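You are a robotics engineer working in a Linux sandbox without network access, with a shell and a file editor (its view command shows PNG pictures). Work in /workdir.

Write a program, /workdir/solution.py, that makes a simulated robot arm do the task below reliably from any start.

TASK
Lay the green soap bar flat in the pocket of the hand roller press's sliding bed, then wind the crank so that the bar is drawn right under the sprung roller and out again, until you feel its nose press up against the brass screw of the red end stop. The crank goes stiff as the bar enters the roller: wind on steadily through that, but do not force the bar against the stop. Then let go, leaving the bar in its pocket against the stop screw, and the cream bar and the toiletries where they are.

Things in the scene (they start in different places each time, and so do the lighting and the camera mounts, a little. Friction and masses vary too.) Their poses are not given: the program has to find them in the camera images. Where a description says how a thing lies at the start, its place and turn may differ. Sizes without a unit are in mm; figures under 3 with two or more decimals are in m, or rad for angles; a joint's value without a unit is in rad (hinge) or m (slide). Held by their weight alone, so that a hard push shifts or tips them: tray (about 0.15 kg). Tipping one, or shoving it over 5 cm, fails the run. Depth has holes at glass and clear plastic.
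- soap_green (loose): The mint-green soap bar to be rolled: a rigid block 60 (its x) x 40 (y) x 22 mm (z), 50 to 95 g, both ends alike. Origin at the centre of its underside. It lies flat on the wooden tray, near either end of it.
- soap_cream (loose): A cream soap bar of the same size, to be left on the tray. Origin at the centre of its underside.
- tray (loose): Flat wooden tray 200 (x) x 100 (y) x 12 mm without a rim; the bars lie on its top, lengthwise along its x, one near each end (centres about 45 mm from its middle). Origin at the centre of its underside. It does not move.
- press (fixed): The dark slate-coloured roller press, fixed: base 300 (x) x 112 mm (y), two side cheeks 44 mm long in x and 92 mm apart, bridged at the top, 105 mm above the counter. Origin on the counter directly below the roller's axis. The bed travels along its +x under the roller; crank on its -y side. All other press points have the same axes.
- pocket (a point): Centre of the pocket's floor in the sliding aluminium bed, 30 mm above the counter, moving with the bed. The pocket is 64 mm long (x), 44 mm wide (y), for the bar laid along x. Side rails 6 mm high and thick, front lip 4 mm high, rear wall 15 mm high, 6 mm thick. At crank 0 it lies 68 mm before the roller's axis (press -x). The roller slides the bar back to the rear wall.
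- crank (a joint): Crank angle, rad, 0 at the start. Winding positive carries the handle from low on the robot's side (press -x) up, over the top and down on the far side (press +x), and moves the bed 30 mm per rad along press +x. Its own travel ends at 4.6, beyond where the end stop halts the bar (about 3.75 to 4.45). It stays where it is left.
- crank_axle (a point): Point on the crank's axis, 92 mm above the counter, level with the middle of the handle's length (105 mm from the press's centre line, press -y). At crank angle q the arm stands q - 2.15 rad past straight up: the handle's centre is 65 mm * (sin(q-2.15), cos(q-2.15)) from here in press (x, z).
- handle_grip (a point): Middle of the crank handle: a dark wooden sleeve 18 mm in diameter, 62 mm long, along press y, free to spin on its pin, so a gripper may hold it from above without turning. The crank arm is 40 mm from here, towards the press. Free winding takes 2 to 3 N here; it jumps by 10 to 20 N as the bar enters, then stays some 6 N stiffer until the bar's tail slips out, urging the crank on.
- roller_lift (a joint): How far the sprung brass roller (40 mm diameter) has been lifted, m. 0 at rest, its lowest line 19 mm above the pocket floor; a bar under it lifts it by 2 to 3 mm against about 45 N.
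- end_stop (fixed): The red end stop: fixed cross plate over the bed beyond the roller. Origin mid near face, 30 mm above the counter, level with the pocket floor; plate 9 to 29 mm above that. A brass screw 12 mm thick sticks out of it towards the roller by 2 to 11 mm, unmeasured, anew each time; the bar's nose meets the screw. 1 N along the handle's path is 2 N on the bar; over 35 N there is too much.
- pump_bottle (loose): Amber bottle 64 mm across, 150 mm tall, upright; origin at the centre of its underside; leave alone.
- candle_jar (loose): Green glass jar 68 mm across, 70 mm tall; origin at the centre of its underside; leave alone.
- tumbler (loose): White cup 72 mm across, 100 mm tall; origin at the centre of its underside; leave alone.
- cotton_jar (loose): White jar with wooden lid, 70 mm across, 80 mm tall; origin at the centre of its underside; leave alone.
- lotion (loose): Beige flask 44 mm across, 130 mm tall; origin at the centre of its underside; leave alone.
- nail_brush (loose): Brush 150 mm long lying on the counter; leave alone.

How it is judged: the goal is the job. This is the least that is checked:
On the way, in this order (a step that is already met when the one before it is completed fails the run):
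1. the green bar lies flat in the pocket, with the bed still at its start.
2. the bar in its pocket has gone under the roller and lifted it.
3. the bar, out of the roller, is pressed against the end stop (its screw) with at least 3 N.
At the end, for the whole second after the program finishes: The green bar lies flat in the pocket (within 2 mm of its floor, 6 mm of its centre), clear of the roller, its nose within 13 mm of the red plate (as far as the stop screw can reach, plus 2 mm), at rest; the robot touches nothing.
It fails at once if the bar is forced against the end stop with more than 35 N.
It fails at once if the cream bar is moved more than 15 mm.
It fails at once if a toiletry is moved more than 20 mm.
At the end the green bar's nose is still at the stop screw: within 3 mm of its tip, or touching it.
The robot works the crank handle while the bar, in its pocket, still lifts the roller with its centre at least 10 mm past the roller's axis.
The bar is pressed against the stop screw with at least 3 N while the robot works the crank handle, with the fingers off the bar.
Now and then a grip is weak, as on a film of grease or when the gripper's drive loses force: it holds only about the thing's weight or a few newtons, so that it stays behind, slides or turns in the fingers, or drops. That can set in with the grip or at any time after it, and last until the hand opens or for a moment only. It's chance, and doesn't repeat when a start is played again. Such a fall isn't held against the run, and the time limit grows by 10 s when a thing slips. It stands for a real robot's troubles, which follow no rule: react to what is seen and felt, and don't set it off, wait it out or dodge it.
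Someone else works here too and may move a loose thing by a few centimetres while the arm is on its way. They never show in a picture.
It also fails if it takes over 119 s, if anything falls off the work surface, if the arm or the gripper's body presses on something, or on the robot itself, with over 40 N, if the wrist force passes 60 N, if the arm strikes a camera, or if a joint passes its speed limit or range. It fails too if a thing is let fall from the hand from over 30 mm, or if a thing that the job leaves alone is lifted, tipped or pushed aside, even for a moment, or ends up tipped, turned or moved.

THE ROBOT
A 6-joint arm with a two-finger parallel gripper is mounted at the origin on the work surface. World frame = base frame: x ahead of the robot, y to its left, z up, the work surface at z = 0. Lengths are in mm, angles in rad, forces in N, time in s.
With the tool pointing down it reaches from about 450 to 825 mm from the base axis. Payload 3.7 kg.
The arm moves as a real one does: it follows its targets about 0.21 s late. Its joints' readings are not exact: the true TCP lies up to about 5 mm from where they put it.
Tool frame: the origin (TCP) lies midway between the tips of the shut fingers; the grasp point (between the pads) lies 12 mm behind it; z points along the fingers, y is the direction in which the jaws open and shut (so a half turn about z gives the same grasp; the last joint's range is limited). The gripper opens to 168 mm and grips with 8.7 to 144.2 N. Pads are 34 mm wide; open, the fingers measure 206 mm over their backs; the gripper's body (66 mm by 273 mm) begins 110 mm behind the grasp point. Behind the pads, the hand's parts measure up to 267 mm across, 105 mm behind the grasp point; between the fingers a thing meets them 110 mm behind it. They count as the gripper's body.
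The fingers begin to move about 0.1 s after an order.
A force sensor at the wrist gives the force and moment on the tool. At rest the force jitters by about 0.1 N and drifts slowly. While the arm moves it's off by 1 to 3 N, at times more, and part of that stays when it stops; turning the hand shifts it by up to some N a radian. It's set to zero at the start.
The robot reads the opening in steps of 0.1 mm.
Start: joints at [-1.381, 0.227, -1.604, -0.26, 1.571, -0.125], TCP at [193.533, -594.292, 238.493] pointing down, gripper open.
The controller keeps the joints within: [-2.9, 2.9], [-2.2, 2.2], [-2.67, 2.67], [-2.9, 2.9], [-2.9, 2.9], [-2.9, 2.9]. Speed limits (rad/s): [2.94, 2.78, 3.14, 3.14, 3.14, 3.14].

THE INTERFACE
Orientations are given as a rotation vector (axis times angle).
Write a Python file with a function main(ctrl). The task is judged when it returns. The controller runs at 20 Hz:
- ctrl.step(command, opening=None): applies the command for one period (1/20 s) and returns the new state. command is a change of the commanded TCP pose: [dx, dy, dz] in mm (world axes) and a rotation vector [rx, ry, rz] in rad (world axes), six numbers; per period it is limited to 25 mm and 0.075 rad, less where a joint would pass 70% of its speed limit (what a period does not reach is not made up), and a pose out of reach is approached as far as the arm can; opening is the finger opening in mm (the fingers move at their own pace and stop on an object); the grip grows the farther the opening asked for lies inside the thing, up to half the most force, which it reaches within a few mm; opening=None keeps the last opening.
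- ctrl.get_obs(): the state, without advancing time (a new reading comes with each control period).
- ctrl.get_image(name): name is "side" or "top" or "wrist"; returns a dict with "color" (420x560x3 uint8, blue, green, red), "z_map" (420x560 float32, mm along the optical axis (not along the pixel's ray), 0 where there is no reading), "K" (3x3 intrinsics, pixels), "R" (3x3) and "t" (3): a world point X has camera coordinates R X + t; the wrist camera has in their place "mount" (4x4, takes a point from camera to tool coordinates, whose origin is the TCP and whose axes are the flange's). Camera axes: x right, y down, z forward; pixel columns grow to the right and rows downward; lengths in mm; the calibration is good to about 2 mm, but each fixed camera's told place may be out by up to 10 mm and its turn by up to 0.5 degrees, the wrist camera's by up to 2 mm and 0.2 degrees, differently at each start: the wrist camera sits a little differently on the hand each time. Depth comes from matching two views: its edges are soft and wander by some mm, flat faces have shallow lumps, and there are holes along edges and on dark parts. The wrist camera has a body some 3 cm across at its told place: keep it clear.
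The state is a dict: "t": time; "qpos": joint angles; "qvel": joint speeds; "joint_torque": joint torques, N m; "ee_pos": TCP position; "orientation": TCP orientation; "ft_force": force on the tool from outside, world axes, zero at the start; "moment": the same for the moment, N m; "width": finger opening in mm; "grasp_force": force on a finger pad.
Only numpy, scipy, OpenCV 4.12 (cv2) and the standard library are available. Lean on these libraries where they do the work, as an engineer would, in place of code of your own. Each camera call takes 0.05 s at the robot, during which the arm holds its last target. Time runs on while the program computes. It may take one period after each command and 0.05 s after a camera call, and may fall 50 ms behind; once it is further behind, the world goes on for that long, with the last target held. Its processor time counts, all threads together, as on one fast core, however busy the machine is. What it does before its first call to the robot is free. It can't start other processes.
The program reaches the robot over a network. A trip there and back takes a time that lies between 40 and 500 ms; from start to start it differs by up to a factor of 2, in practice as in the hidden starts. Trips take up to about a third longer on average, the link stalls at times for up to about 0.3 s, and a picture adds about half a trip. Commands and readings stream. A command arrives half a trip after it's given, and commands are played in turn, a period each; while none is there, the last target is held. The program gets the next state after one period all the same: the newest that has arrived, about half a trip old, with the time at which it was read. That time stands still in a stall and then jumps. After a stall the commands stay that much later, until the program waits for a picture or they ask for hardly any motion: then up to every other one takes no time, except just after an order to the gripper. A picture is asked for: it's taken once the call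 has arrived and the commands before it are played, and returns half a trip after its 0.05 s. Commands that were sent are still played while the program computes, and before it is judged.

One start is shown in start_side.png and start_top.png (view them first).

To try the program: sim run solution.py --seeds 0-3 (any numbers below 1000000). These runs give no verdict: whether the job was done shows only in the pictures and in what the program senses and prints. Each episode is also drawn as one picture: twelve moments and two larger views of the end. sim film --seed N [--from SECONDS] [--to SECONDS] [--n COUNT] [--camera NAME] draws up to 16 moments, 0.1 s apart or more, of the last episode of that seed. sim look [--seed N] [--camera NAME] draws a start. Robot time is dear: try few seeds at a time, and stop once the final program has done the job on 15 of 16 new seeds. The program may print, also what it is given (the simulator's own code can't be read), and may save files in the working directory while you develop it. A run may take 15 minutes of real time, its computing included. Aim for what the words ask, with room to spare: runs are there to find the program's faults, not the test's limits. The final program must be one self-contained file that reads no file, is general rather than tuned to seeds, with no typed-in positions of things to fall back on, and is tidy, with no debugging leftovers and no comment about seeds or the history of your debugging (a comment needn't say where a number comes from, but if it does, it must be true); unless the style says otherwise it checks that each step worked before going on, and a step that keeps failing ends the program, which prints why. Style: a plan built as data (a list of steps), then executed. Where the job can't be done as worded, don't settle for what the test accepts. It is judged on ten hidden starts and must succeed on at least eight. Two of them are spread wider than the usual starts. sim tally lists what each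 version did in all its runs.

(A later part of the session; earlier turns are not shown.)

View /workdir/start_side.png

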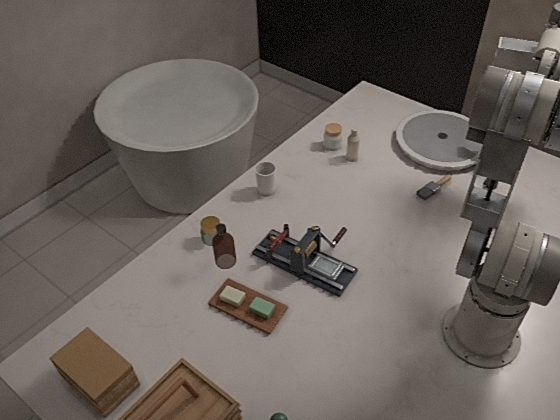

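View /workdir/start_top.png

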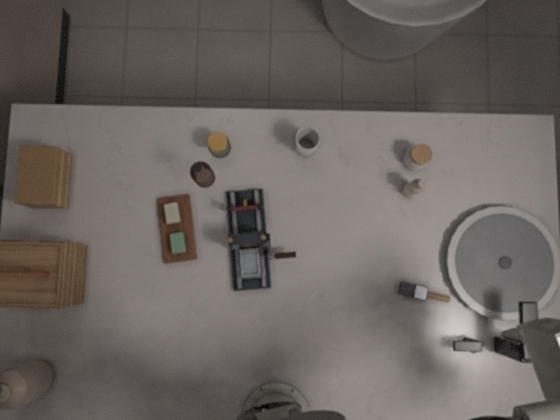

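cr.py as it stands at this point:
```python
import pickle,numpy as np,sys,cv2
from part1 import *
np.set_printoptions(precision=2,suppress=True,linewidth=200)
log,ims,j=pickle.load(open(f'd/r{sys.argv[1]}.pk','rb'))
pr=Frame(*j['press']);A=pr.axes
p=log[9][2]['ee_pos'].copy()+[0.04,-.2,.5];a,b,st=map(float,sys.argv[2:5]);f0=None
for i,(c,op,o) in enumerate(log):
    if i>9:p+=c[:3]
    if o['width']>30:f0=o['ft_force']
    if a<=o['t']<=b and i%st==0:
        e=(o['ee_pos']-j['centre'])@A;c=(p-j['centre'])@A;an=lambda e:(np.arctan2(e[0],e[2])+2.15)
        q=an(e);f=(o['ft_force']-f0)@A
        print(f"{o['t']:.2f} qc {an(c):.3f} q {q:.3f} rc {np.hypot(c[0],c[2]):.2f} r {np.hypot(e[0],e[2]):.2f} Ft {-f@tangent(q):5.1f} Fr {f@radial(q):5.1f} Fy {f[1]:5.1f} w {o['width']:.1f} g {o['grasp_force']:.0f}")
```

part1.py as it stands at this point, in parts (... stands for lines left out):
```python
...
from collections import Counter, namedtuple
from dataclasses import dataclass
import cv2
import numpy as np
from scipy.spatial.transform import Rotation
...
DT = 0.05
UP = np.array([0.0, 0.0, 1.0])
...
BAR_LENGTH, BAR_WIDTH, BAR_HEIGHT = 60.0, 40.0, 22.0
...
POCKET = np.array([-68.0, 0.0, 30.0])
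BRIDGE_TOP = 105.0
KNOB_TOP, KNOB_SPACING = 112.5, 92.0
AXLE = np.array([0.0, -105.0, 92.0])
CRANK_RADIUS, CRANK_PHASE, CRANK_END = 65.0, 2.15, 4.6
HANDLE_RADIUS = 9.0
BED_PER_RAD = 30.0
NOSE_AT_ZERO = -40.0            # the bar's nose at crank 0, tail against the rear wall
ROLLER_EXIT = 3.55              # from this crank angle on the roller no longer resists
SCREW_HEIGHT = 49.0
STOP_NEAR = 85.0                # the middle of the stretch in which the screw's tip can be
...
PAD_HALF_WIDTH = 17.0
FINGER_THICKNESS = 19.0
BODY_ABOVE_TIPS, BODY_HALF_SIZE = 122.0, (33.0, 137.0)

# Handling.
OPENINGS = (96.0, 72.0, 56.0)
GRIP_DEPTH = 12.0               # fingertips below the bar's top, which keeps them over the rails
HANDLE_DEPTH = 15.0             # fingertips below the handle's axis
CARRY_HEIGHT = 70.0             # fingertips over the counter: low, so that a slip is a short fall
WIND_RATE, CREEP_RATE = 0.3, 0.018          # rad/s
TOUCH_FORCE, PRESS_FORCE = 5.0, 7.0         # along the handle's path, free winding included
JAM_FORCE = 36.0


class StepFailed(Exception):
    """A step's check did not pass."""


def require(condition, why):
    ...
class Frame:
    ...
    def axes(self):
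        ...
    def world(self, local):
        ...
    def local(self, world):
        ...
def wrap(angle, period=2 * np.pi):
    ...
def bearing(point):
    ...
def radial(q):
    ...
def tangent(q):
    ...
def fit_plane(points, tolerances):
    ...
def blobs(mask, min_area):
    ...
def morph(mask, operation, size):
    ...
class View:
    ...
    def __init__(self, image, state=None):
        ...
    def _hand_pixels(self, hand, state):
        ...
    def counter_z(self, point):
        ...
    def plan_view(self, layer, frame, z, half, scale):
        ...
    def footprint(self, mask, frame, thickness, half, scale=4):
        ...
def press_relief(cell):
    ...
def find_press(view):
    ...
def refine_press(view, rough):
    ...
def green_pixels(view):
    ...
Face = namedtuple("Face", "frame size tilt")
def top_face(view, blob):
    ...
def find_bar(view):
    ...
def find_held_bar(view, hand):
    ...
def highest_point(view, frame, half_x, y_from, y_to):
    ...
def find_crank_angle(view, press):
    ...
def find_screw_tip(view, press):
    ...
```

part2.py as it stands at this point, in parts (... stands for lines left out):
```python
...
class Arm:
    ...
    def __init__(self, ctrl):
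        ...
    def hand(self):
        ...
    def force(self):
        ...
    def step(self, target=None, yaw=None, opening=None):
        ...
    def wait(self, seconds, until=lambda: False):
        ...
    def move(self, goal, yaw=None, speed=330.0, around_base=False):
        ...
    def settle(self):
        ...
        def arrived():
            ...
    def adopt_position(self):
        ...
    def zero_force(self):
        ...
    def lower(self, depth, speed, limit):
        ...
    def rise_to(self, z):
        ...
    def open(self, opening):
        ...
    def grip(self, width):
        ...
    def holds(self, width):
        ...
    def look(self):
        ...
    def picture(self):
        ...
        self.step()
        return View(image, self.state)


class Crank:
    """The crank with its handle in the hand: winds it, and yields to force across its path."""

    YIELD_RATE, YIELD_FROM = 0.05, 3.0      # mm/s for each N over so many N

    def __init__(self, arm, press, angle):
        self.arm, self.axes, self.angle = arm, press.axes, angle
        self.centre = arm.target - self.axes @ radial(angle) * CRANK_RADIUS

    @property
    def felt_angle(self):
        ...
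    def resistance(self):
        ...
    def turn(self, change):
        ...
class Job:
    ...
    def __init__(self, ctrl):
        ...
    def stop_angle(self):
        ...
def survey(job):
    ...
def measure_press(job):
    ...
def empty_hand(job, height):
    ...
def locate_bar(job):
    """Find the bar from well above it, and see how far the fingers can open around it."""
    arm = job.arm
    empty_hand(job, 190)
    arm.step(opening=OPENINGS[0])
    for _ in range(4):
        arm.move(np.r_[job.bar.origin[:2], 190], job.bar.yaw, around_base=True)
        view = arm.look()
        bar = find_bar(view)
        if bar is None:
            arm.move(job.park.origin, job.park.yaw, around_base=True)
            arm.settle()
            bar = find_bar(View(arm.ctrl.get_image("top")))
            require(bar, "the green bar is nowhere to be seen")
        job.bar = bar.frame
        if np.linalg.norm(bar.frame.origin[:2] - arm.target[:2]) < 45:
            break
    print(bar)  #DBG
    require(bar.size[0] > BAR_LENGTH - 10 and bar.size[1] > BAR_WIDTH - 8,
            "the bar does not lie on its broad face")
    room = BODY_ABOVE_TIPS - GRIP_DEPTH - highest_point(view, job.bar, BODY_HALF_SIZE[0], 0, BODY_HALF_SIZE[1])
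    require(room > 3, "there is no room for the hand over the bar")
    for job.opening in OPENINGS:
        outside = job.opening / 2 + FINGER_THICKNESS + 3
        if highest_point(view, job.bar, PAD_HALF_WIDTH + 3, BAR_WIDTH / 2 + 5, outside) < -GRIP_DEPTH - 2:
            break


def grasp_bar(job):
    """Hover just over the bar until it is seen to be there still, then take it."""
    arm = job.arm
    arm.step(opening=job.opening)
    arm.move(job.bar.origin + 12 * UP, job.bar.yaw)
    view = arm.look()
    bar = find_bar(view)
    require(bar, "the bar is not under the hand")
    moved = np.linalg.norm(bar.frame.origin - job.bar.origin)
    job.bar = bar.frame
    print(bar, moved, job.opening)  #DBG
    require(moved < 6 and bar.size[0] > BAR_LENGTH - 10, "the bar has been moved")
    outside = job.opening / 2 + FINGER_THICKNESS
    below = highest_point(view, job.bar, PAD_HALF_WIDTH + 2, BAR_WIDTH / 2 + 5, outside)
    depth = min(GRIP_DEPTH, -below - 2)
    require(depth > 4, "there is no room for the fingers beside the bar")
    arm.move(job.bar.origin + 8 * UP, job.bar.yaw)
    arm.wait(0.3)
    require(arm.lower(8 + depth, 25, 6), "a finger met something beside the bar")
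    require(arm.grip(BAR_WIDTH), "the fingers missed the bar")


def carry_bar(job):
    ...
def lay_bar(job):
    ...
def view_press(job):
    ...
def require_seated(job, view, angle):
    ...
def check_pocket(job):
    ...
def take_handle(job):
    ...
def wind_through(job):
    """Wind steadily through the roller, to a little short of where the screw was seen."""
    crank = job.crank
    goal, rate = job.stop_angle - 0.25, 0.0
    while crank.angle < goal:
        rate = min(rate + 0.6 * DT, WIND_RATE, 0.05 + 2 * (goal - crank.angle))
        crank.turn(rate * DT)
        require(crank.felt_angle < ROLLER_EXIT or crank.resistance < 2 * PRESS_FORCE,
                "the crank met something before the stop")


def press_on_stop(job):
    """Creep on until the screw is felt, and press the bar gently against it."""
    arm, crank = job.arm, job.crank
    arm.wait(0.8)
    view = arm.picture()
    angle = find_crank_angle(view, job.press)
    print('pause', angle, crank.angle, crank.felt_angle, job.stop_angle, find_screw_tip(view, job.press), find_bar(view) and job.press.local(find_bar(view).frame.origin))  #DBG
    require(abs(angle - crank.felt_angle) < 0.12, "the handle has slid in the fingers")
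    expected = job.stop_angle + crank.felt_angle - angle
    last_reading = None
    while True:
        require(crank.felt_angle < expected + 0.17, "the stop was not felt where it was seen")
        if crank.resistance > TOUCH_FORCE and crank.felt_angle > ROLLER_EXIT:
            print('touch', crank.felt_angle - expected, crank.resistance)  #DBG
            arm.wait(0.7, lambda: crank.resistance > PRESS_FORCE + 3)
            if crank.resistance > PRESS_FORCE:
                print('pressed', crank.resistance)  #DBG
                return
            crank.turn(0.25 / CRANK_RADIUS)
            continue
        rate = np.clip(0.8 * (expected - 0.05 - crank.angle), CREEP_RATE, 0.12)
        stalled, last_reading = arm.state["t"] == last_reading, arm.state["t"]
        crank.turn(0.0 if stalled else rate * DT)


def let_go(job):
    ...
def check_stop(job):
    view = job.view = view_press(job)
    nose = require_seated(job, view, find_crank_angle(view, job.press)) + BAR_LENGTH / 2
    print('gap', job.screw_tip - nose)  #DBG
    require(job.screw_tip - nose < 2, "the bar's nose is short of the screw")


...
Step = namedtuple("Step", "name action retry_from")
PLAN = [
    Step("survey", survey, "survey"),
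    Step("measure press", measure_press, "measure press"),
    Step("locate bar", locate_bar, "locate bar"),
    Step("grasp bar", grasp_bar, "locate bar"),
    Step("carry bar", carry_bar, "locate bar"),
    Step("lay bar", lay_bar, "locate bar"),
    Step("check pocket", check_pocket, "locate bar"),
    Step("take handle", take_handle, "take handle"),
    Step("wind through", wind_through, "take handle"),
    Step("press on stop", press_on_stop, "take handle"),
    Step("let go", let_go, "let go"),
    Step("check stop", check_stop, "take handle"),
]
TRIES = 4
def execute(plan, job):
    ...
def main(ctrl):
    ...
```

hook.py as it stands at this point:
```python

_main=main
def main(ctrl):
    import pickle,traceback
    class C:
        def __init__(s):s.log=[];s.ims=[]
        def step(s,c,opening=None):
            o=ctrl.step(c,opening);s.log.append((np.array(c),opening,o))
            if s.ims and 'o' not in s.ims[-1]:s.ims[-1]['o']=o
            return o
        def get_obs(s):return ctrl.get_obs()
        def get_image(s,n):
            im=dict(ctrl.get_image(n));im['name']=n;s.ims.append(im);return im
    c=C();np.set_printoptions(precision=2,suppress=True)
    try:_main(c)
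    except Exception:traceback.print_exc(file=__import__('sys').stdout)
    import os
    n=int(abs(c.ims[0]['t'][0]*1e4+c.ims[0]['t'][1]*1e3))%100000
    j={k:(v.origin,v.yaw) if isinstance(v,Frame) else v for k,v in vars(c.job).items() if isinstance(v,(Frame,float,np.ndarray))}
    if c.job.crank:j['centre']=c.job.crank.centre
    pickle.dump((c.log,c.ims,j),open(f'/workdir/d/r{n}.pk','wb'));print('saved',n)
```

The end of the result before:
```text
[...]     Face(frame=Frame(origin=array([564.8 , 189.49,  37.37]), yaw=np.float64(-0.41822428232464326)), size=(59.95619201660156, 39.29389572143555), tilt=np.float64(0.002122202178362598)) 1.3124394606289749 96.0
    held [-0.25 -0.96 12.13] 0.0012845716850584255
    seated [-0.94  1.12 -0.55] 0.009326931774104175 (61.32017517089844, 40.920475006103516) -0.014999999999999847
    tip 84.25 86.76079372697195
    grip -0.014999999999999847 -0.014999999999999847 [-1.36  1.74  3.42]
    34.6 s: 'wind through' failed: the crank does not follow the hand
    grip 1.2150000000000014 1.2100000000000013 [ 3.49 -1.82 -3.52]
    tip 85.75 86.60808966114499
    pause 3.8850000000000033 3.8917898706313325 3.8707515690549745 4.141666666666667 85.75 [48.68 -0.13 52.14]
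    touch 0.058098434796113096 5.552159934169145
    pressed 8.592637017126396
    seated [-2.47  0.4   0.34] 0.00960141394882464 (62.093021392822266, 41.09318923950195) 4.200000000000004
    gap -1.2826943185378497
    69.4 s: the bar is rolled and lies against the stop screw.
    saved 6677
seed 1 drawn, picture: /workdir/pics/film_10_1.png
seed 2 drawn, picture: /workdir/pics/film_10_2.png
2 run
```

```bash
cd /workdir; python3 cr.py 6677 29 37 3; python3 cr.py 93225 43 52 5
```

View /workdir/pics/film_10_2.png

```text
29.06 qc -0.006 q -0.005 rc 64.00 r 64.12 Ft  -3.8 Fr  -0.3 Fy   1.6 w 17.2 g 72
29.21 qc -0.006 q -0.005 rc 64.00 r 64.12 Ft  -3.9 Fr  -0.3 Fy   1.6 w 17.2 g 72
29.36 qc -0.006 q -0.005 rc 64.00 r 64.12 Ft  -3.9 Fr  -0.3 Fy   1.6 w 17.2 g 72
29.96 qc -0.006 q -0.005 rc 64.00 r 64.11 Ft  -3.9 Fr  -0.3 Fy   1.4 w 17.2 g 72
30.09 qc 0.003 q -0.005 rc 64.01 r 64.12 Ft  -4.0 Fr  -0.3 Fy   1.6 w 17.2 g 72
30.23 qc 0.026 q -0.005 rc 64.02 r 64.12 Ft  -4.0 Fr  -0.3 Fy   1.6 w 17.2 g 72
30.41 qc 0.063 q -0.005 rc 64.05 r 64.12 Ft  -4.0 Fr  -0.4 Fy   1.6 w 17.2 g 72
30.57 qc 0.108 q 0.002 rc 64.08 r 64.15 Ft   4.0 Fr  -1.9 Fy   0.2 w 17.2 g 72
30.63 qc 0.154 q 0.013 rc 64.11 r 64.15 Ft   3.5 Fr  -1.6 Fy   0.1 w 17.2 g 72
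30.63 qc 0.200 q 0.013 rc 64.15 r 64.15 Ft   3.5 Fr  -1.6 Fy   0.1 w 17.2 g 72
30.98 qc 0.245 q 0.097 rc 64.18 r 64.11 Ft   3.3 Fr   1.0 Fy   0.1 w 17.2 g 72
31.17 qc 0.291 q 0.114 rc 64.22 r 64.16 Ft   4.1 Fr  -1.8 Fy  -0.1 w 17.2 g 72
31.29 qc 0.336 q 0.142 rc 64.26 r 64.16 Ft   3.9 Fr  -1.5 Fy  -0.5 w 17.2 g 72
31.46 qc 0.382 q 0.194 rc 64.30 r 64.15 Ft   3.9 Fr  -0.8 Fy  -0.3 w 17.2 g 72
31.57 qc 0.427 q 0.226 rc 64.34 r 64.16 Ft   4.0 Fr  -0.6 Fy  -0.3 w 17.2 g 72
31.75 qc 0.473 q 0.281 rc 64.39 r 64.18 Ft   4.1 Fr  -1.5 Fy  -0.6 w 17.2 g 72
31.92 qc 0.518 q 0.332 rc 64.43 r 64.21 Ft   3.9 Fr  -1.6 Fy  -0.0 w 17.2 g 72
32.06 qc 0.564 q 0.375 rc 64.48 r 64.26 Ft   3.9 Fr  -3.5 Fy  -0.6 w 17.2 g 72
32.22 qc 0.609 q 0.423 rc 64.51 r 64.35 Ft   3.9 Fr  -6.9 Fy  -2.2 w 17.2 g 72
32.36 qc 0.654 q 0.466 rc 64.52 r 64.38 Ft   3.8 Fr  -7.4 Fy  -2.1 w 17.2 g 72
32.48 qc 0.700 q 0.501 rc 64.54 r 64.40 Ft   3.8 Fr  -7.5 Fy  -2.5 w 17.2 g 72
32.66 qc 0.745 q 0.556 rc 64.55 r 64.45 Ft   4.0 Fr  -8.4 Fy  -2.9 w 17.2 g 72
32.82 qc 0.791 q 0.604 rc 64.56 r 64.49 Ft   3.9 Fr  -8.6 Fy  -2.5 w 17.2 g 72
32.93 qc 0.836 q 0.639 rc 64.57 r 64.52 Ft   4.1 Fr  -8.7 Fy  -2.9 w 17.2 g 72
33.07 qc 0.882 q 0.678 rc 64.58 r 64.56 Ft   4.1 Fr  -9.3 Fy  -2.5 w 17.2 g 72
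33.26 qc 0.927 q 0.735 rc 64.59 r 64.62 Ft   3.9 Fr -10.2 Fy  -1.5 w 17.2 g 72
33.42 qc 0.973 q 0.781 rc 64.59 r 64.67 Ft   4.0 Fr -10.9 Fy  -0.5 w 17.2 g 72
33.52 qc 1.018 q 0.812 rc 64.59 r 64.70 Ft   4.1 Fr -10.8 Fy  -0.6 w 17.2 g 72
33.68 qc 1.063 q 0.859 rc 64.59 r 64.75 Ft   4.1 Fr -10.9 Fy  -0.7 w 17.2 g 72
33.84 qc 1.109 q 0.904 rc 64.59 r 64.79 Ft   4.1 Fr -10.8 Fy  -0.7 w 17.2 g 72
33.95 qc 1.154 q 0.935 rc 64.60 r 64.83 Ft   3.9 Fr -11.0 Fy  -1.3 w 17.2 g 72
34.15 qc 1.200 q 0.992 rc 64.60 r 64.88 Ft   3.7 Fr  -9.9 Fy  -1.0 w 17.2 g 72
34.31 qc 1.245 q 1.028 rc 64.60 r 65.08 Ft  10.8 Fr -17.9 Fy  -3.9 w 17.2 g 72
34.47 qc 1.291 q 1.055 rc 64.54 r 65.31 Ft  18.4 Fr -27.0 Fy  -7.0 w 17.2 g 72
34.60 qc 1.337 q 1.079 rc 64.44 r 65.42 Ft  21.0 Fr -29.9 Fy  -8.0 w 17.2 g 72
34.76 qc 1.337 q 1.120 rc 64.44 r 65.38 Ft  19.4 Fr -25.0 Fy  -6.4 w 17.2 g 72
34.90 qc 1.337 q 1.158 rc 64.44 r 65.33 Ft  18.1 Fr -19.4 Fy  -5.0 w 17.2 g 72
35.06 qc 1.337 q 1.201 rc 64.44 r 65.21 Ft  17.6 Fr -10.2 Fy  -2.0 w 17.2 g 72
35.16 qc 1.337 q 1.247 rc 64.44 r 64.96 Ft   9.7 Fr   9.7 Fy   2.8 w 18.4 g 6
35.37 qc 1.337 q 1.352 rc 64.44 r 64.70 Ft   0.0 Fr   0.0 Fy   0.0 w 46.9 g 0
35.48 qc 1.337 q 1.347 rc 64.44 r 64.71 Ft   0.0 Fr   0.0 Fy   0.0 w 55.0 g 0
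35.67 qc 1.449 q 1.344 rc 72.58 r 64.71 Ft   0.0 Fr   0.0 Fy   0.0 w 55.9 g 0
35.77 qc 1.628 q 1.344 rc 93.79 r 64.65 Ft   0.0 Fr   0.0 Fy   0.0 w 56.1 g 0
35.95 qc 1.727 q 1.335 rc 113.96 r 64.84 Ft   0.0 Fr   0.0 Fy   0.0 w 56.1 g 0
36.10 qc 1.745 q 1.408 rc 118.66 r 71.23 Ft   0.0 Fr   0.0 Fy   0.0 w 56.1 g 0
36.23 qc 1.833 q 1.564 rc 118.04 r 85.26 Ft   0.0 Fr   0.0 Fy   0.0 w 56.1 g 0
36.41 qc 2.023 q 1.721 rc 119.84 r 109.37 Ft   0.0 Fr   0.0 Fy   0.0 w 56.1 g 0
36.57 qc 2.152 q 1.756 rc 123.68 r 117.21 Ft   0.0 Fr   0.0 Fy   0.0 w 70.4 g 0
36.71 qc 2.162 q 1.836 rc 124.06 r 118.14 Ft   0.0 Fr   0.0 Fy   0.0 w 91.4 g 0
36.87 qc 2.162 q 2.002 rc 124.06 r 118.99 Ft   0.0 Fr   0.0 Fy   0.0 w 95.8 g 0
43.05 qc 3.846 q 3.770 rc 65.13 r 66.53 Ft   2.0 Fr -12.8 Fy   4.3 w 17.2 g 72
43.29 qc 3.859 q 3.785 rc 65.00 r 66.49 Ft   1.9 Fr -12.0 Fy   4.1 w 17.2 g 72
43.55 qc 3.870 q 3.797 rc 64.90 r 66.46 Ft   1.8 Fr -11.2 Fy   3.4 w 17.2 g 72
43.80 qc 3.878 q 3.807 rc 64.80 r 66.44 Ft   1.8 Fr -10.3 Fy   2.5 w 17.2 g 72
44.05 qc 3.885 q 3.814 rc 64.71 r 66.42 Ft   2.0 Fr  -9.7 Fy   2.1 w 17.2 g 72
44.30 qc 3.891 q 3.821 rc 64.63 r 66.40 Ft   1.8 Fr  -8.9 Fy   1.5 w 17.2 g 72
44.55 qc 3.896 q 3.825 rc 64.56 r 66.39 Ft   1.8 Fr  -8.3 Fy   1.1 w 17.2 g 72
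44.77 qc 3.901 q 3.828 rc 64.50 r 66.38 Ft   1.5 Fr  -7.8 Fy   0.7 w 17.2 g 72
45.04 qc 3.905 q 3.832 rc 64.45 r 66.37 Ft   1.7 Fr  -7.3 Fy   0.4 w 17.2 g 72
45.29 qc 3.910 q 3.835 rc 64.40 r 66.36 Ft   1.8 Fr  -6.9 Fy   0.1 w 17.2 g 72
45.55 qc 3.914 q 3.838 rc 64.35 r 66.34 Ft   1.7 Fr  -6.4 Fy   0.2 w 17.2 g 72
45.80 qc 3.919 q 3.842 rc 64.31 r 66.33 Ft   1.6 Fr  -6.0 Fy  -0.2 w 17.2 g 72
46.02 qc 3.924 q 3.845 rc 64.28 r 66.32 Ft   1.6 Fr  -5.5 Fy   0.2 w 17.2 g 72
46.30 qc 3.928 q 3.865 rc 64.26 r 66.08 Ft   1.4 Fr   6.4 Fy  -4.5 w 17.2 g 72
46.56 qc 3.933 q 3.875 rc 64.32 r 66.05 Ft   1.4 Fr   7.3 Fy  -4.7 w 17.2 g 72
46.80 qc 3.937 q 3.879 rc 64.38 r 66.04 Ft   1.5 Fr   7.3 Fy  -4.6 w 17.2 g 72
47.06 qc 3.942 q 3.885 rc 64.44 r 66.03 Ft   1.5 Fr   6.7 Fy  -4.1 w 17.2 g 72
47.28 qc 3.946 q 3.890 rc 64.49 r 66.03 Ft   1.5 Fr   6.2 Fy  -3.9 w 17.2 g 72
47.52 qc 3.951 q 3.896 rc 64.54 r 66.02 Ft   1.5 Fr   5.9 Fy  -3.8 w 17.2 g 72
47.79 qc 3.955 q 3.902 rc 64.58 r 66.01 Ft   1.6 Fr   5.4 Fy  -3.5 w 17.2 g 72
48.03 qc 3.960 q 3.907 rc 64.62 r 66.01 Ft   1.7 Fr   5.0 Fy  -3.6 w 17.2 g 72
48.27 qc 3.964 q 3.912 rc 64.65 r 66.00 Ft   1.6 Fr   4.7 Fy  -3.5 w 17.2 g 72
48.52 qc 3.969 q 3.917 rc 64.68 r 65.99 Ft   1.8 Fr   4.5 Fy  -3.1 w 17.2 g 72
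48.79 qc 3.973 q 3.923 rc 64.70 r 65.98 Ft   1.7 Fr   4.2 Fy  -3.1 w 17.2 g 72
49.04 qc 3.978 q 3.928 rc 64.72 r 65.98 Ft   1.8 Fr   3.9 Fy  -3.2 w 17.2 g 72
49.30 qc 3.982 q 3.933 rc 64.74 r 65.95 Ft   1.7 Fr   4.5 Fy  -3.2 w 17.2 g 72
49.55 qc 3.986 q 3.939 rc 64.77 r 65.94 Ft   1.7 Fr   4.3 Fy  -3.1 w 17.2 g 72
49.80 qc 3.990 q 3.943 rc 64.80 r 65.94 Ft   1.6 Fr   4.1 Fy  -3.1 w 17.2 g 72
50.02 qc 3.995 q 3.948 rc 64.82 r 65.93 Ft   1.6 Fr   3.8 Fy  -2.8 w 17.2 g 72
50.29 qc 3.999 q 3.953 rc 64.84 r 65.91 Ft   1.6 Fr   3.8 Fy  -2.9 w 17.2 g 72
50.54 qc 4.004 q 3.958 rc 64.86 r 65.91 Ft   1.7 Fr   3.6 Fy  -2.9 w 17.2 g 72
50.80 qc 4.008 q 3.964 rc 64.88 r 65.88 Ft   1.8 Fr   4.3 Fy  -3.1 w 17.2 g 72
51.02 qc 4.013 q 3.969 rc 64.91 r 65.88 Ft   1.8 Fr   4.1 Fy  -2.9 w 17.2 g 72
51.30 qc 4.017 q 3.974 rc 64.93 r 65.87 Ft   1.6 Fr   3.7 Fy  -2.7 w 17.2 g 72
51.54 qc 4.022 q 3.980 rc 64.95 r 65.85 Ft   1.7 Fr   4.3 Fy  -3.0 w 17.2 g 72
51.78 qc 4.026 q 3.985 rc 64.97 r 65.84 Ft   1.6 Fr   4.0 Fy  -2.7 w 17.2 g 72
```

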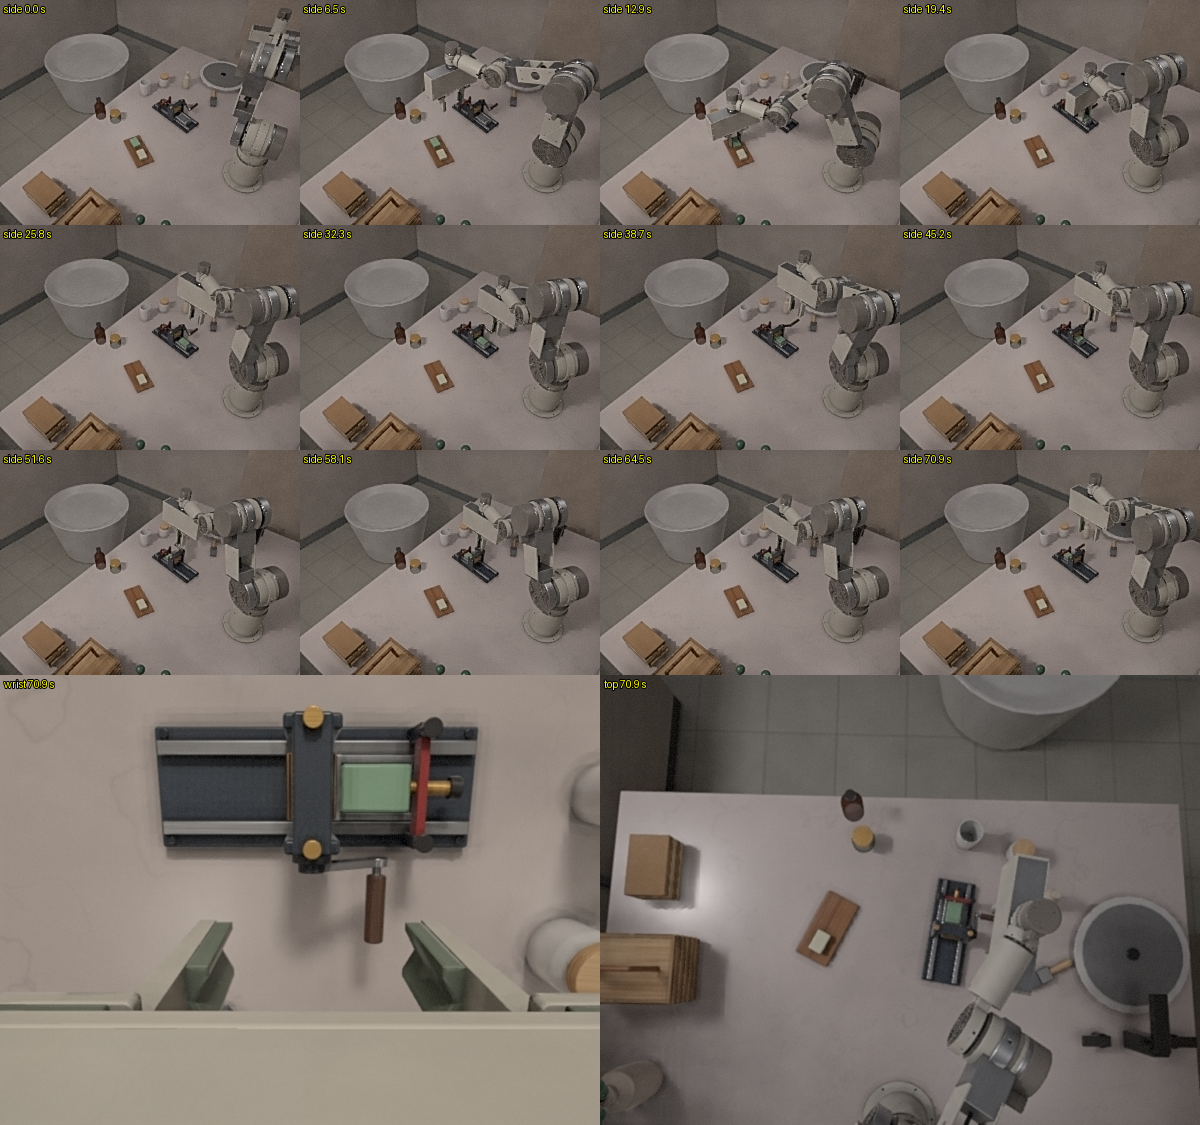

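```bash
cd /workdir; python3 - <<'E'
s=open('part1.py').read()
s=s.replace("WIND_RATE, CREEP_RATE = 0.3, 0.018 ","WIND_RATE, CREEP_RATE = 0.22, 0.018").replace("JAM_FORCE = 36.0","EASE_FORCE, JAM_FORCE = 22.0, 44.0          # winding slows from the one and stops at the other")
open('part1.py','w').write(s)
s=open('part2.py').read()
s=s.replace("YIELD_RATE, YIELD_FROM = 0.05, 3.0 ","YIELD_RATE, YIELD_FROM = 0.10, 2.0 ")
s=s.replace('''        rate = min(rate + 0.6 * DT, WIND_RATE, 0.05 + 2 * (goal - crank.angle))
''','''        ease = np.interp(np.linalg.norm(job.arm.force), [EASE_FORCE, JAM_FORCE - 8], [1, 0.15])
        rate = min(rate + 0.6 * DT, ease * WIND_RATE, 0.05 + 2 * (goal - crank.angle))
''')
s=s.replace("    last_reading = None\n","    last_reading, nudges = None, 0\n").replace('''            crank.turn(0.25 / CRANK_RADIUS)
''','''            nudges += 1
            require(nudges < 8, "the force on the stop does not build up")
            crank.turn(0.25 / CRANK_RADIUS)
''').replace("job.screw_tip - nose < 2,","job.screw_tip - nose < 1,").replace(", find_screw_tip(view, job.press), find_bar(view) and job.press.local(find_bar(view).frame.origin))",")")
s=s.replace("    print(bar)  #DBG\n","").replace("print(bar, moved, job.opening)","print('bar',bar.frame.origin,round(bar.frame.yaw,2),np.array(bar.size),round(bar.tilt,3), round(moved,1), job.opening)")
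open('part2.py','w').write(s)
s=open('hook.py').read()
s=s.replace("    import os\n",'''    if c.job.crank:
        k=c.job.crank;F=[];z=c.job.arm.force_zero
        for _,_,o in c.log:
            e=(o['ee_pos']-k.centre)@k.axes;q=np.arctan2(e[0],e[2])+2.15
            if o['width']<21 and q>3.6:F.append(-(o['ft_force']-z)@k.axes@tangent(q))
        if F:print('peak Ft at stop %.1f free %.1f'%(max(F),np.median(F)))
''')
s=s.replace("np.set_printoptions(precision=2,suppress=True)","np.set_printoptions(precision=2,suppress=True)\n    import builtins\n    globals()['print']=lambda *a:builtins.print(*[round(float(x),3) if isinstance(x,(float,np.floating)) else np.array(x) if isinstance(x,tuple) else x for x in a])")
open('hook.py','w').write(s)
E
cat part1.py part2.py hook.py > dev.py; sim run dev.py --seeds 2-7
```

```text
seed 2: ran (76.33 s, 0.11 s of it while the program computed)
  peaks (forces smoothed over 0.04 s; joint_speed as a share of its limit): {'wrist_N': 49.39, 'joint_speed': 0.4}
  printed:
    bar [564.79 189.47  37.41] -0.41 [59.99 39.01] 0.002 1.3 96.0
    held [ 0.12 -0.65 12.08] 0.004
    seated [ 0.15  2.78 -0.47] 0.018 [61.33 40.26] -0.015
    tip 84.25 86.629
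    grip -0.015 -0.02 [-6.17  5.97 10.51]
    36.8 s: 'wind through' failed: the crank does not follow the hand
    grip 1.565 1.57 [ 0.2   0.08 -0.05]
    pause 3.865 3.893 3.885 4.142
    touch 0.062 5.292
    touch 0.063 6.243
    touch 0.064 6.366
    pressed 7.937
    seated [-2.64  2.87  0.45] 0.009 [62.27 39.34] 4.2
    gap -1.11
    74.8 s: the bar is rolled and lies against the stop screw.
    peak Ft at stop 8.0 free 1.5
    saved 6677
seed 3: ran (63.9 s, 0.18 s of it while the program computed)
  peaks (forces smoothed over 0.04 s; joint_speed as a share of its limit): {'wrist_N': 22.46, 'joint_speed': 0.39}
  printed:
    bar [342.58 352.14  38.2 ] 0.07 [60.74 39.06] 0.005 1.1 96.0
    held [ 0.38 -1.34 12.  ] 0.007
    seated [-0.93  2.02 -0.19] 0.009 [60.65 40.54] -0.01
    tip 75.5 77.655
    grip -0.01 -0.005 [3.08 3.01 1.23]
    pause 3.62 3.602 3.578 3.85
    touch 0.061 5.562
    pressed 7.759
    seated [0.45 2.87 0.28] 0.006 [54.76 40.87] 3.91
    gap -4.246
    62.4 s: the bar is rolled and lies against the stop screw.
    peak Ft at stop 7.9 free 1.5
    saved 45397
seed 4: ran (64.23 s, 0.27 s of it while the program computed)
  peaks (forces smoothed over 0.04 s; joint_speed as a share of its limit): {'wrist_N': 21.62, 'joint_speed': 0.4}
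  printed:
    bar [617.53 192.66  36.65] 0.13 [58.67 38.2 ] 0.004 1.3 96.0
    held [-1.   -0.34 12.12] 0.004
    seated [ 0.5  -0.38 -0.23] 0.005 [59.81 40.2 ] -0.015
    tip 79.0 81.42
    grip -0.015 -0.02 [ 0.77 -0.22 -0.42]
    pause 3.745 3.719 3.695 3.967
    touch 0.061 5.11
    pressed 8.025
    seated [-1.76 -0.87  0.25] 0.003 [57.67 39.02] 4.025
    gap -1.991
    62.8 s: the bar is rolled and lies against the stop screw.
    peak Ft at stop 8.3 free 1.4
    saved 27002
seed 5: ran (64.48 s, 0.07 s of it while the program computed)
  peaks (forces smoothed over 0.04 s; joint_speed as a share of its limit): {'wrist_N': 22.32, 'joint_speed': 0.4}
  printed:
    bar [586.59 199.84  36.89] -0.55 [59.89 39.03] 0.001 0.7 96.0
    held [-0.5  -1.08 12.04] 0.006
    seated [ 0.19 -0.42 -0.42] 0.006 [61.84 40.25] -0.025
    tip 82.5 83.886
    grip -0.025 -0.02 [-5.92  2.44  7.9 ]
    pause 3.855 3.833 3.812 4.083
    touch 0.023 5.478
    pressed 8.475
    seated [-2.72  0.07  0.24] 0.005 [59.87 39.46] 4.11
    gap -0.08
    62.9 s: the bar is rolled and lies against the stop screw.
    peak Ft at stop 8.6 free 1.6
    saved 98171
seed 6: ran (65.25 s, 0.18 s of it while the program computed)
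  peaks (forces smoothed over 0.04 s; joint_speed as a share of its limit): {'wrist_N': 21.25, 'joint_speed': 0.4}
  printed:
    bar [464.1  311.4   39.01] -0.2 [59.33 38.44] 0.004 1.0 96.0
    held [-0.12 -1.12 12.08] 0.008
    seated [-0.28  1.4  -0.25] 0.013 [59.63 39.52] -0.015
    tip 83.75 86.414
    grip -0.015 -0.015 [ 2.23  0.64 -0.66]
    pause 3.88 3.877 3.839 4.125
    touch 0.066 5.346
    pressed 7.098
    seated [-2.58  1.75  0.24] 0.009 [60.31 40.13] 4.195
    gap -1.517
    63.7 s: the bar is rolled and lies against the stop screw.
    peak Ft at stop 7.1 free 1.3
    saved 48668
seed 7: ran (65.79 s, 0.23 s of it while the program computed)
  peaks (forces smoothed over 0.04 s; joint_speed as a share of its limit): {'wrist_N': 22.2, 'joint_speed': 0.41}
  printed:
    bar [363.94 275.03  37.58] 0.04 [60.56 38.3 ] 0.003 1.5 96.0
    held [ 0.25 -0.77 12.02] 0.006
    seated [-0.25  0.49 -0.35] 0.005 [62.48 39.56] -0.015
    tip 78.0 80.294
    grip -0.015 0.005 [0.99 0.92 1.51]
    pause 3.705 3.683 3.662 3.933
    touch 0.018 5.57
    pressed 10.038
    seated [0.19 1.08 0.23] 0.003 [55.92 40.3 ] 3.96
    gap -2.986
    64.2 s: the bar is rolled and lies against the stop screw.
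    peak Ft at stop 10.5 free 1.2
    saved 25433
seed 2 drawn, picture: /workdir/pics/film_16_2.png
seed 3 drawn, picture: /workdir/pics/film_16_3.png
seed 4 drawn, picture: /workdir/pics/film_16_4.png
seed 5 drawn, picture: /workdir/pics/film_16_5.png
seed 6 drawn, picture: /workdir/pics/film_16_6.png
seed 7 drawn, picture: /workdir/pics/film_16_7.png
6 run
```

```bash
cd /workdir; python3 cr.py 6677 28 38.5 3; cat > a4.py <<'E'
import pickle,sys
from part1 import *
np.set_printoptions(precision=2,suppress=True)
out=[]
for n in sys.argv[1:]:
    _,ims,j=pickle.load(open(f'd/r{n}.pk','rb'));pr=Frame(*j['press']);row=[]
    for i,im in enumerate(ims[1:],1):
        v=View(im,im['o'])
        try:p=refine_press(v,pr)
        except StepFailed:continue
        print(n,i,p.origin,round(p.yaw,4))
        if i in(1,4,5):
            o=v.plan_view(im['color'],p,KNOB_TOP,62,4).astype('u1').copy()
            for y in(-46,46):cv2.circle(o,(248,248+4*y),30,(0,255,0))
            row.append(o[:,170:326])
    out.append(np.hstack(row))
out+=[out[0]*0]*(len(out)%3 and 3-len(out)%3)
cv2.imwrite('m.png',np.vstack([np.hstack(out[i:i+3]) for i in range(0,len(out),3)]))
E
python3 a4.py 6677 45397 27002 98171 48668 25433
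```

View /workdir/m.png

```text
28.48 qc -0.026 q -0.027 rc 66.00 r 66.48 Ft -12.8 Fr  -0.1 Fy   4.7 w 17.2 g 72
28.62 qc -0.013 q -0.026 rc 66.00 r 66.48 Ft -12.7 Fr  -0.0 Fy   4.7 w 17.2 g 72
28.77 qc 0.014 q -0.027 rc 65.98 r 66.48 Ft -12.9 Fr  -0.1 Fy   4.7 w 17.2 g 72
28.93 qc 0.046 q -0.025 rc 65.97 r 66.47 Ft  -6.9 Fr   0.6 Fy   3.2 w 17.2 g 72
29.08 qc 0.079 q -0.011 rc 65.95 r 66.49 Ft   3.9 Fr  -0.4 Fy  -0.2 w 17.2 g 72
29.23 qc 0.111 q 0.016 rc 65.93 r 66.43 Ft   3.4 Fr   0.7 Fy  -0.9 w 17.2 g 72
29.38 qc 0.144 q 0.050 rc 65.91 r 66.36 Ft   3.7 Fr   2.0 Fy  -0.9 w 17.2 g 72
29.52 qc 0.177 q 0.081 rc 65.89 r 66.31 Ft   3.6 Fr   2.5 Fy  -0.9 w 17.2 g 72
29.68 qc 0.209 q 0.114 rc 65.88 r 66.25 Ft   3.5 Fr   3.9 Fy  -1.2 w 17.2 g 72
29.82 qc 0.242 q 0.139 rc 65.89 r 66.22 Ft   3.8 Fr   3.7 Fy  -1.5 w 17.2 g 72
29.98 qc 0.274 q 0.171 rc 65.89 r 66.17 Ft   3.5 Fr   4.1 Fy  -2.2 w 17.2 g 72
30.12 qc 0.307 q 0.202 rc 65.90 r 66.11 Ft   3.7 Fr   4.3 Fy  -2.1 w 17.2 g 72
30.26 qc 0.339 q 0.233 rc 65.91 r 66.07 Ft   3.8 Fr   4.4 Fy  -2.1 w 17.2 g 72
30.42 qc 0.372 q 0.267 rc 65.92 r 66.01 Ft   3.9 Fr   4.5 Fy  -2.4 w 17.2 g 72
30.59 qc 0.404 q 0.305 rc 65.93 r 65.95 Ft   3.9 Fr   4.4 Fy  -2.6 w 17.2 g 72
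30.63 qc 0.436 q 0.314 rc 65.95 r 65.94 Ft   3.6 Fr   4.7 Fy  -2.9 w 17.2 g 72
30.88 qc 0.469 q 0.369 rc 65.96 r 65.91 Ft   4.1 Fr   0.9 Fy  -4.4 w 17.2 g 72
31.01 qc 0.501 q 0.393 rc 65.93 r 65.89 Ft   3.5 Fr  -0.2 Fy  -4.9 w 17.2 g 72
31.19 qc 0.534 q 0.411 rc 65.89 r 65.90 Ft   4.0 Fr  -1.8 Fy  -5.5 w 17.2 g 72
31.32 qc 0.567 q 0.433 rc 65.83 r 65.86 Ft   3.8 Fr  -2.0 Fy  -5.5 w 17.2 g 72
31.48 qc 0.599 q 0.469 rc 65.78 r 65.81 Ft   4.1 Fr  -1.9 Fy  -4.8 w 17.2 g 72
31.59 qc 0.632 q 0.493 rc 65.72 r 65.77 Ft   4.3 Fr  -2.1 Fy  -5.1 w 17.2 g 72
31.77 qc 0.665 q 0.532 rc 65.67 r 65.71 Ft   4.0 Fr  -2.5 Fy  -4.8 w 17.2 g 72
31.94 qc 0.697 q 0.568 rc 65.60 r 65.65 Ft   4.0 Fr  -2.4 Fy  -4.4 w 17.2 g 72
32.08 qc 0.730 q 0.599 rc 65.54 r 65.60 Ft   4.2 Fr  -2.6 Fy  -4.3 w 17.2 g 72
32.23 qc 0.763 q 0.631 rc 65.48 r 65.56 Ft   3.7 Fr  -2.9 Fy  -3.8 w 17.2 g 72
32.38 qc 0.796 q 0.664 rc 65.41 r 65.51 Ft   3.8 Fr  -3.3 Fy  -2.2 w 17.2 g 72
32.48 qc 0.828 q 0.683 rc 65.35 r 65.48 Ft   3.9 Fr  -3.6 Fy  -1.7 w 17.2 g 72
32.68 qc 0.861 q 0.728 rc 65.28 r 65.41 Ft   4.0 Fr  -4.5 Fy   0.8 w 17.2 g 72
32.84 qc 0.894 q 0.763 rc 65.20 r 65.35 Ft   4.0 Fr  -3.3 Fy   1.0 w 17.2 g 72
32.96 qc 0.927 q 0.788 rc 65.14 r 65.31 Ft   4.1 Fr  -3.6 Fy   1.4 w 17.2 g 72
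33.09 qc 0.960 q 0.817 rc 65.07 r 65.26 Ft   4.1 Fr  -3.6 Fy   2.4 w 17.2 g 72
33.28 qc 0.993 q 0.859 rc 64.99 r 65.19 Ft   4.2 Fr  -3.9 Fy   3.6 w 17.2 g 72
33.42 qc 1.026 q 0.888 rc 64.91 r 65.13 Ft   3.9 Fr  -3.8 Fy   4.3 w 17.2 g 72
33.55 qc 1.060 q 0.917 rc 64.84 r 65.08 Ft   3.9 Fr  -3.2 Fy   5.1 w 17.2 g 72
33.73 qc 1.093 q 0.954 rc 64.76 r 65.03 Ft   4.1 Fr  -3.6 Fy   4.7 w 17.2 g 72
33.87 qc 1.126 q 0.980 rc 64.67 r 65.10 Ft   9.0 Fr  -8.9 Fy   3.1 w 17.2 g 72
34.04 qc 1.159 q 1.004 rc 64.51 r 65.25 Ft  15.5 Fr -17.7 Fy   0.2 w 17.2 g 72
34.17 qc 1.184 q 1.021 rc 64.21 r 65.36 Ft  21.3 Fr -23.9 Fy  -1.9 w 17.2 g 72
34.34 qc 1.193 q 1.048 rc 63.84 r 65.36 Ft  22.4 Fr -24.7 Fy  -2.4 w 17.2 g 72
34.47 qc 1.207 q 1.074 rc 63.50 r 65.27 Ft  21.0 Fr -22.4 Fy  -1.5 w 17.2 g 72
34.62 qc 1.225 q 1.105 rc 63.20 r 65.14 Ft  18.4 Fr -17.4 Fy  -0.2 w 17.2 g 72
34.78 qc 1.255 q 1.130 rc 62.99 r 64.86 Ft  17.0 Fr  -4.8 Fy   3.2 w 17.2 g 72
34.92 qc 1.289 q 1.148 rc 62.95 r 64.66 Ft  17.0 Fr   3.7 Fy   5.9 w 17.2 g 72
35.08 qc 1.323 q 1.166 rc 62.99 r 64.50 Ft  16.1 Fr  10.7 Fy   8.2 w 17.2 g 72
35.18 qc 1.357 q 1.178 rc 63.12 r 64.41 Ft  14.8 Fr  14.4 Fy   9.3 w 17.2 g 72
35.39 qc 1.385 q 1.217 rc 63.32 r 64.19 Ft  13.5 Fr  23.6 Fy  12.0 w 17.2 g 72
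35.50 qc 1.401 q 1.242 rc 63.65 r 64.08 Ft  12.7 Fr  27.0 Fy  12.9 w 17.2 g 72
35.69 qc 1.409 q 1.292 rc 64.03 r 63.94 Ft  10.9 Fr  29.2 Fy  14.3 w 17.2 g 72
35.83 qc 1.417 q 1.332 rc 64.43 r 63.90 Ft   9.2 Fr  27.4 Fy  14.4 w 17.2 g 72
35.97 qc 1.432 q 1.363 rc 64.78 r 63.93 Ft   9.1 Fr  22.5 Fy  12.7 w 17.2 g 72
36.12 qc 1.458 q 1.384 rc 65.03 r 64.09 Ft   9.3 Fr  12.4 Fy   9.8 w 17.2 g 72
36.27 qc 1.491 q 1.396 rc 65.12 r 64.31 Ft   9.9 Fr  -0.5 Fy   5.9 w 17.2 g 72
36.42 qc 1.524 q 1.406 rc 65.04 r 64.53 Ft   9.8 Fr -13.3 Fy   1.5 w 17.2 g 72
36.59 qc 1.556 q 1.426 rc 64.79 r 64.73 Ft   9.9 Fr -25.8 Fy  -2.6 w 17.2 g 72
36.73 qc 1.571 q 1.449 rc 64.36 r 64.96 Ft  10.4 Fr -39.7 Fy  -6.2 w 17.2 g 72
36.89 qc 1.573 q 1.479 rc 64.17 r 65.06 Ft  10.5 Fr -47.5 Fy  -9.5 w 17.2 g 72
37.03 qc 1.573 q 1.506 rc 64.17 r 64.94 Ft  10.2 Fr -42.3 Fy  -8.4 w 17.2 g 72
37.17 qc 1.573 q 1.532 rc 64.17 r 64.77 Ft  10.0 Fr -35.5 Fy  -6.5 w 17.2 g 72
37.34 qc 1.573 q 1.573 rc 64.17 r 64.88 Ft   0.6 Fr  -0.8 Fy   0.7 w 21.5 g 0
37.48 qc 1.573 q 1.603 rc 64.17 r 65.30 Ft   0.0 Fr   0.0 Fy   0.0 w 41.8 g 0
37.59 qc 1.573 q 1.604 rc 64.17 r 65.24 Ft   0.0 Fr   0.0 Fy   0.0 w 54.0 g 0
37.59 qc 1.573 q 1.604 rc 64.17 r 65.24 Ft   0.0 Fr   0.0 Fy   0.0 w 54.0 g 0
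37.92 qc 1.613 q 1.583 rc 68.46 r 64.39 Ft   0.0 Fr   0.0 Fy   0.0 w 56.1 g 0
38.06 qc 1.738 q 1.578 rc 87.57 r 64.28 Ft   0.0 Fr   0.0 Fy   0.0 w 56.1 g 0
38.21 qc 1.818 q 1.564 rc 107.56 r 64.22 Ft   0.0 Fr   0.0 Fy   0.0 w 56.1 g 0
38.35 qc 1.833 q 1.586 rc 112.36 r 69.22 Ft   0.0 Fr   0.0 Fy   0.0 w 56.1 g 0
6677 1 [ 512.88 -140.28    3.52] -0.1757
6677 4 [ 513.23 -140.75    3.28] -0.1752
6677 5 [ 516.48 -140.27    3.68] -0.1763
6677 7 [ 516.42 -140.08    3.48] -0.1767
6677 10 [ 516.25 -140.32    3.68] -0.1769
45397 1 [ 521.67 -158.75    5.02] 0.0247
45397 4 [ 521.83 -160.03    4.55] 0.0217
45397 5 [ 522.62 -157.68    4.97] 0.0214
45397 8 [ 522.47 -157.83    5.1 ] 0.0211
27002 1 [548.37 -77.71   2.66] -0.176
27002 4 [548.65 -78.68   2.24] -0.1762
27002 5 [549.21 -76.36   2.77] -0.1775
27002 8 [549.3  -76.42   2.81] -0.1733
98171 1 [629.16  35.36   3.24] -0.0972
98171 2 [626.4   33.76   2.97] -0.1014
98171 4 [629.42  34.6    3.12] -0.0995
98171 5 [629.99  38.96   3.5 ] -0.0977
98171 8 [629.86  38.91   3.47] -0.0993
48668 1 [541.66 -81.31   5.44] -0.0578
48668 4 [542.03 -82.62   5.1 ] -0.0614
48668 5 [543.7  -79.95   5.45] -0.064
48668 8 [543.73 -79.93   5.52] -0.0595
25433 1 [591.73  47.86   4.7 ] -0.1216
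25433 4 [592.48  47.4    4.3 ] -0.119
25433 5 [592.74  48.42   4.72] -0.1217
25433 8 [592.7   48.46   4.8 ] -0.1212
```

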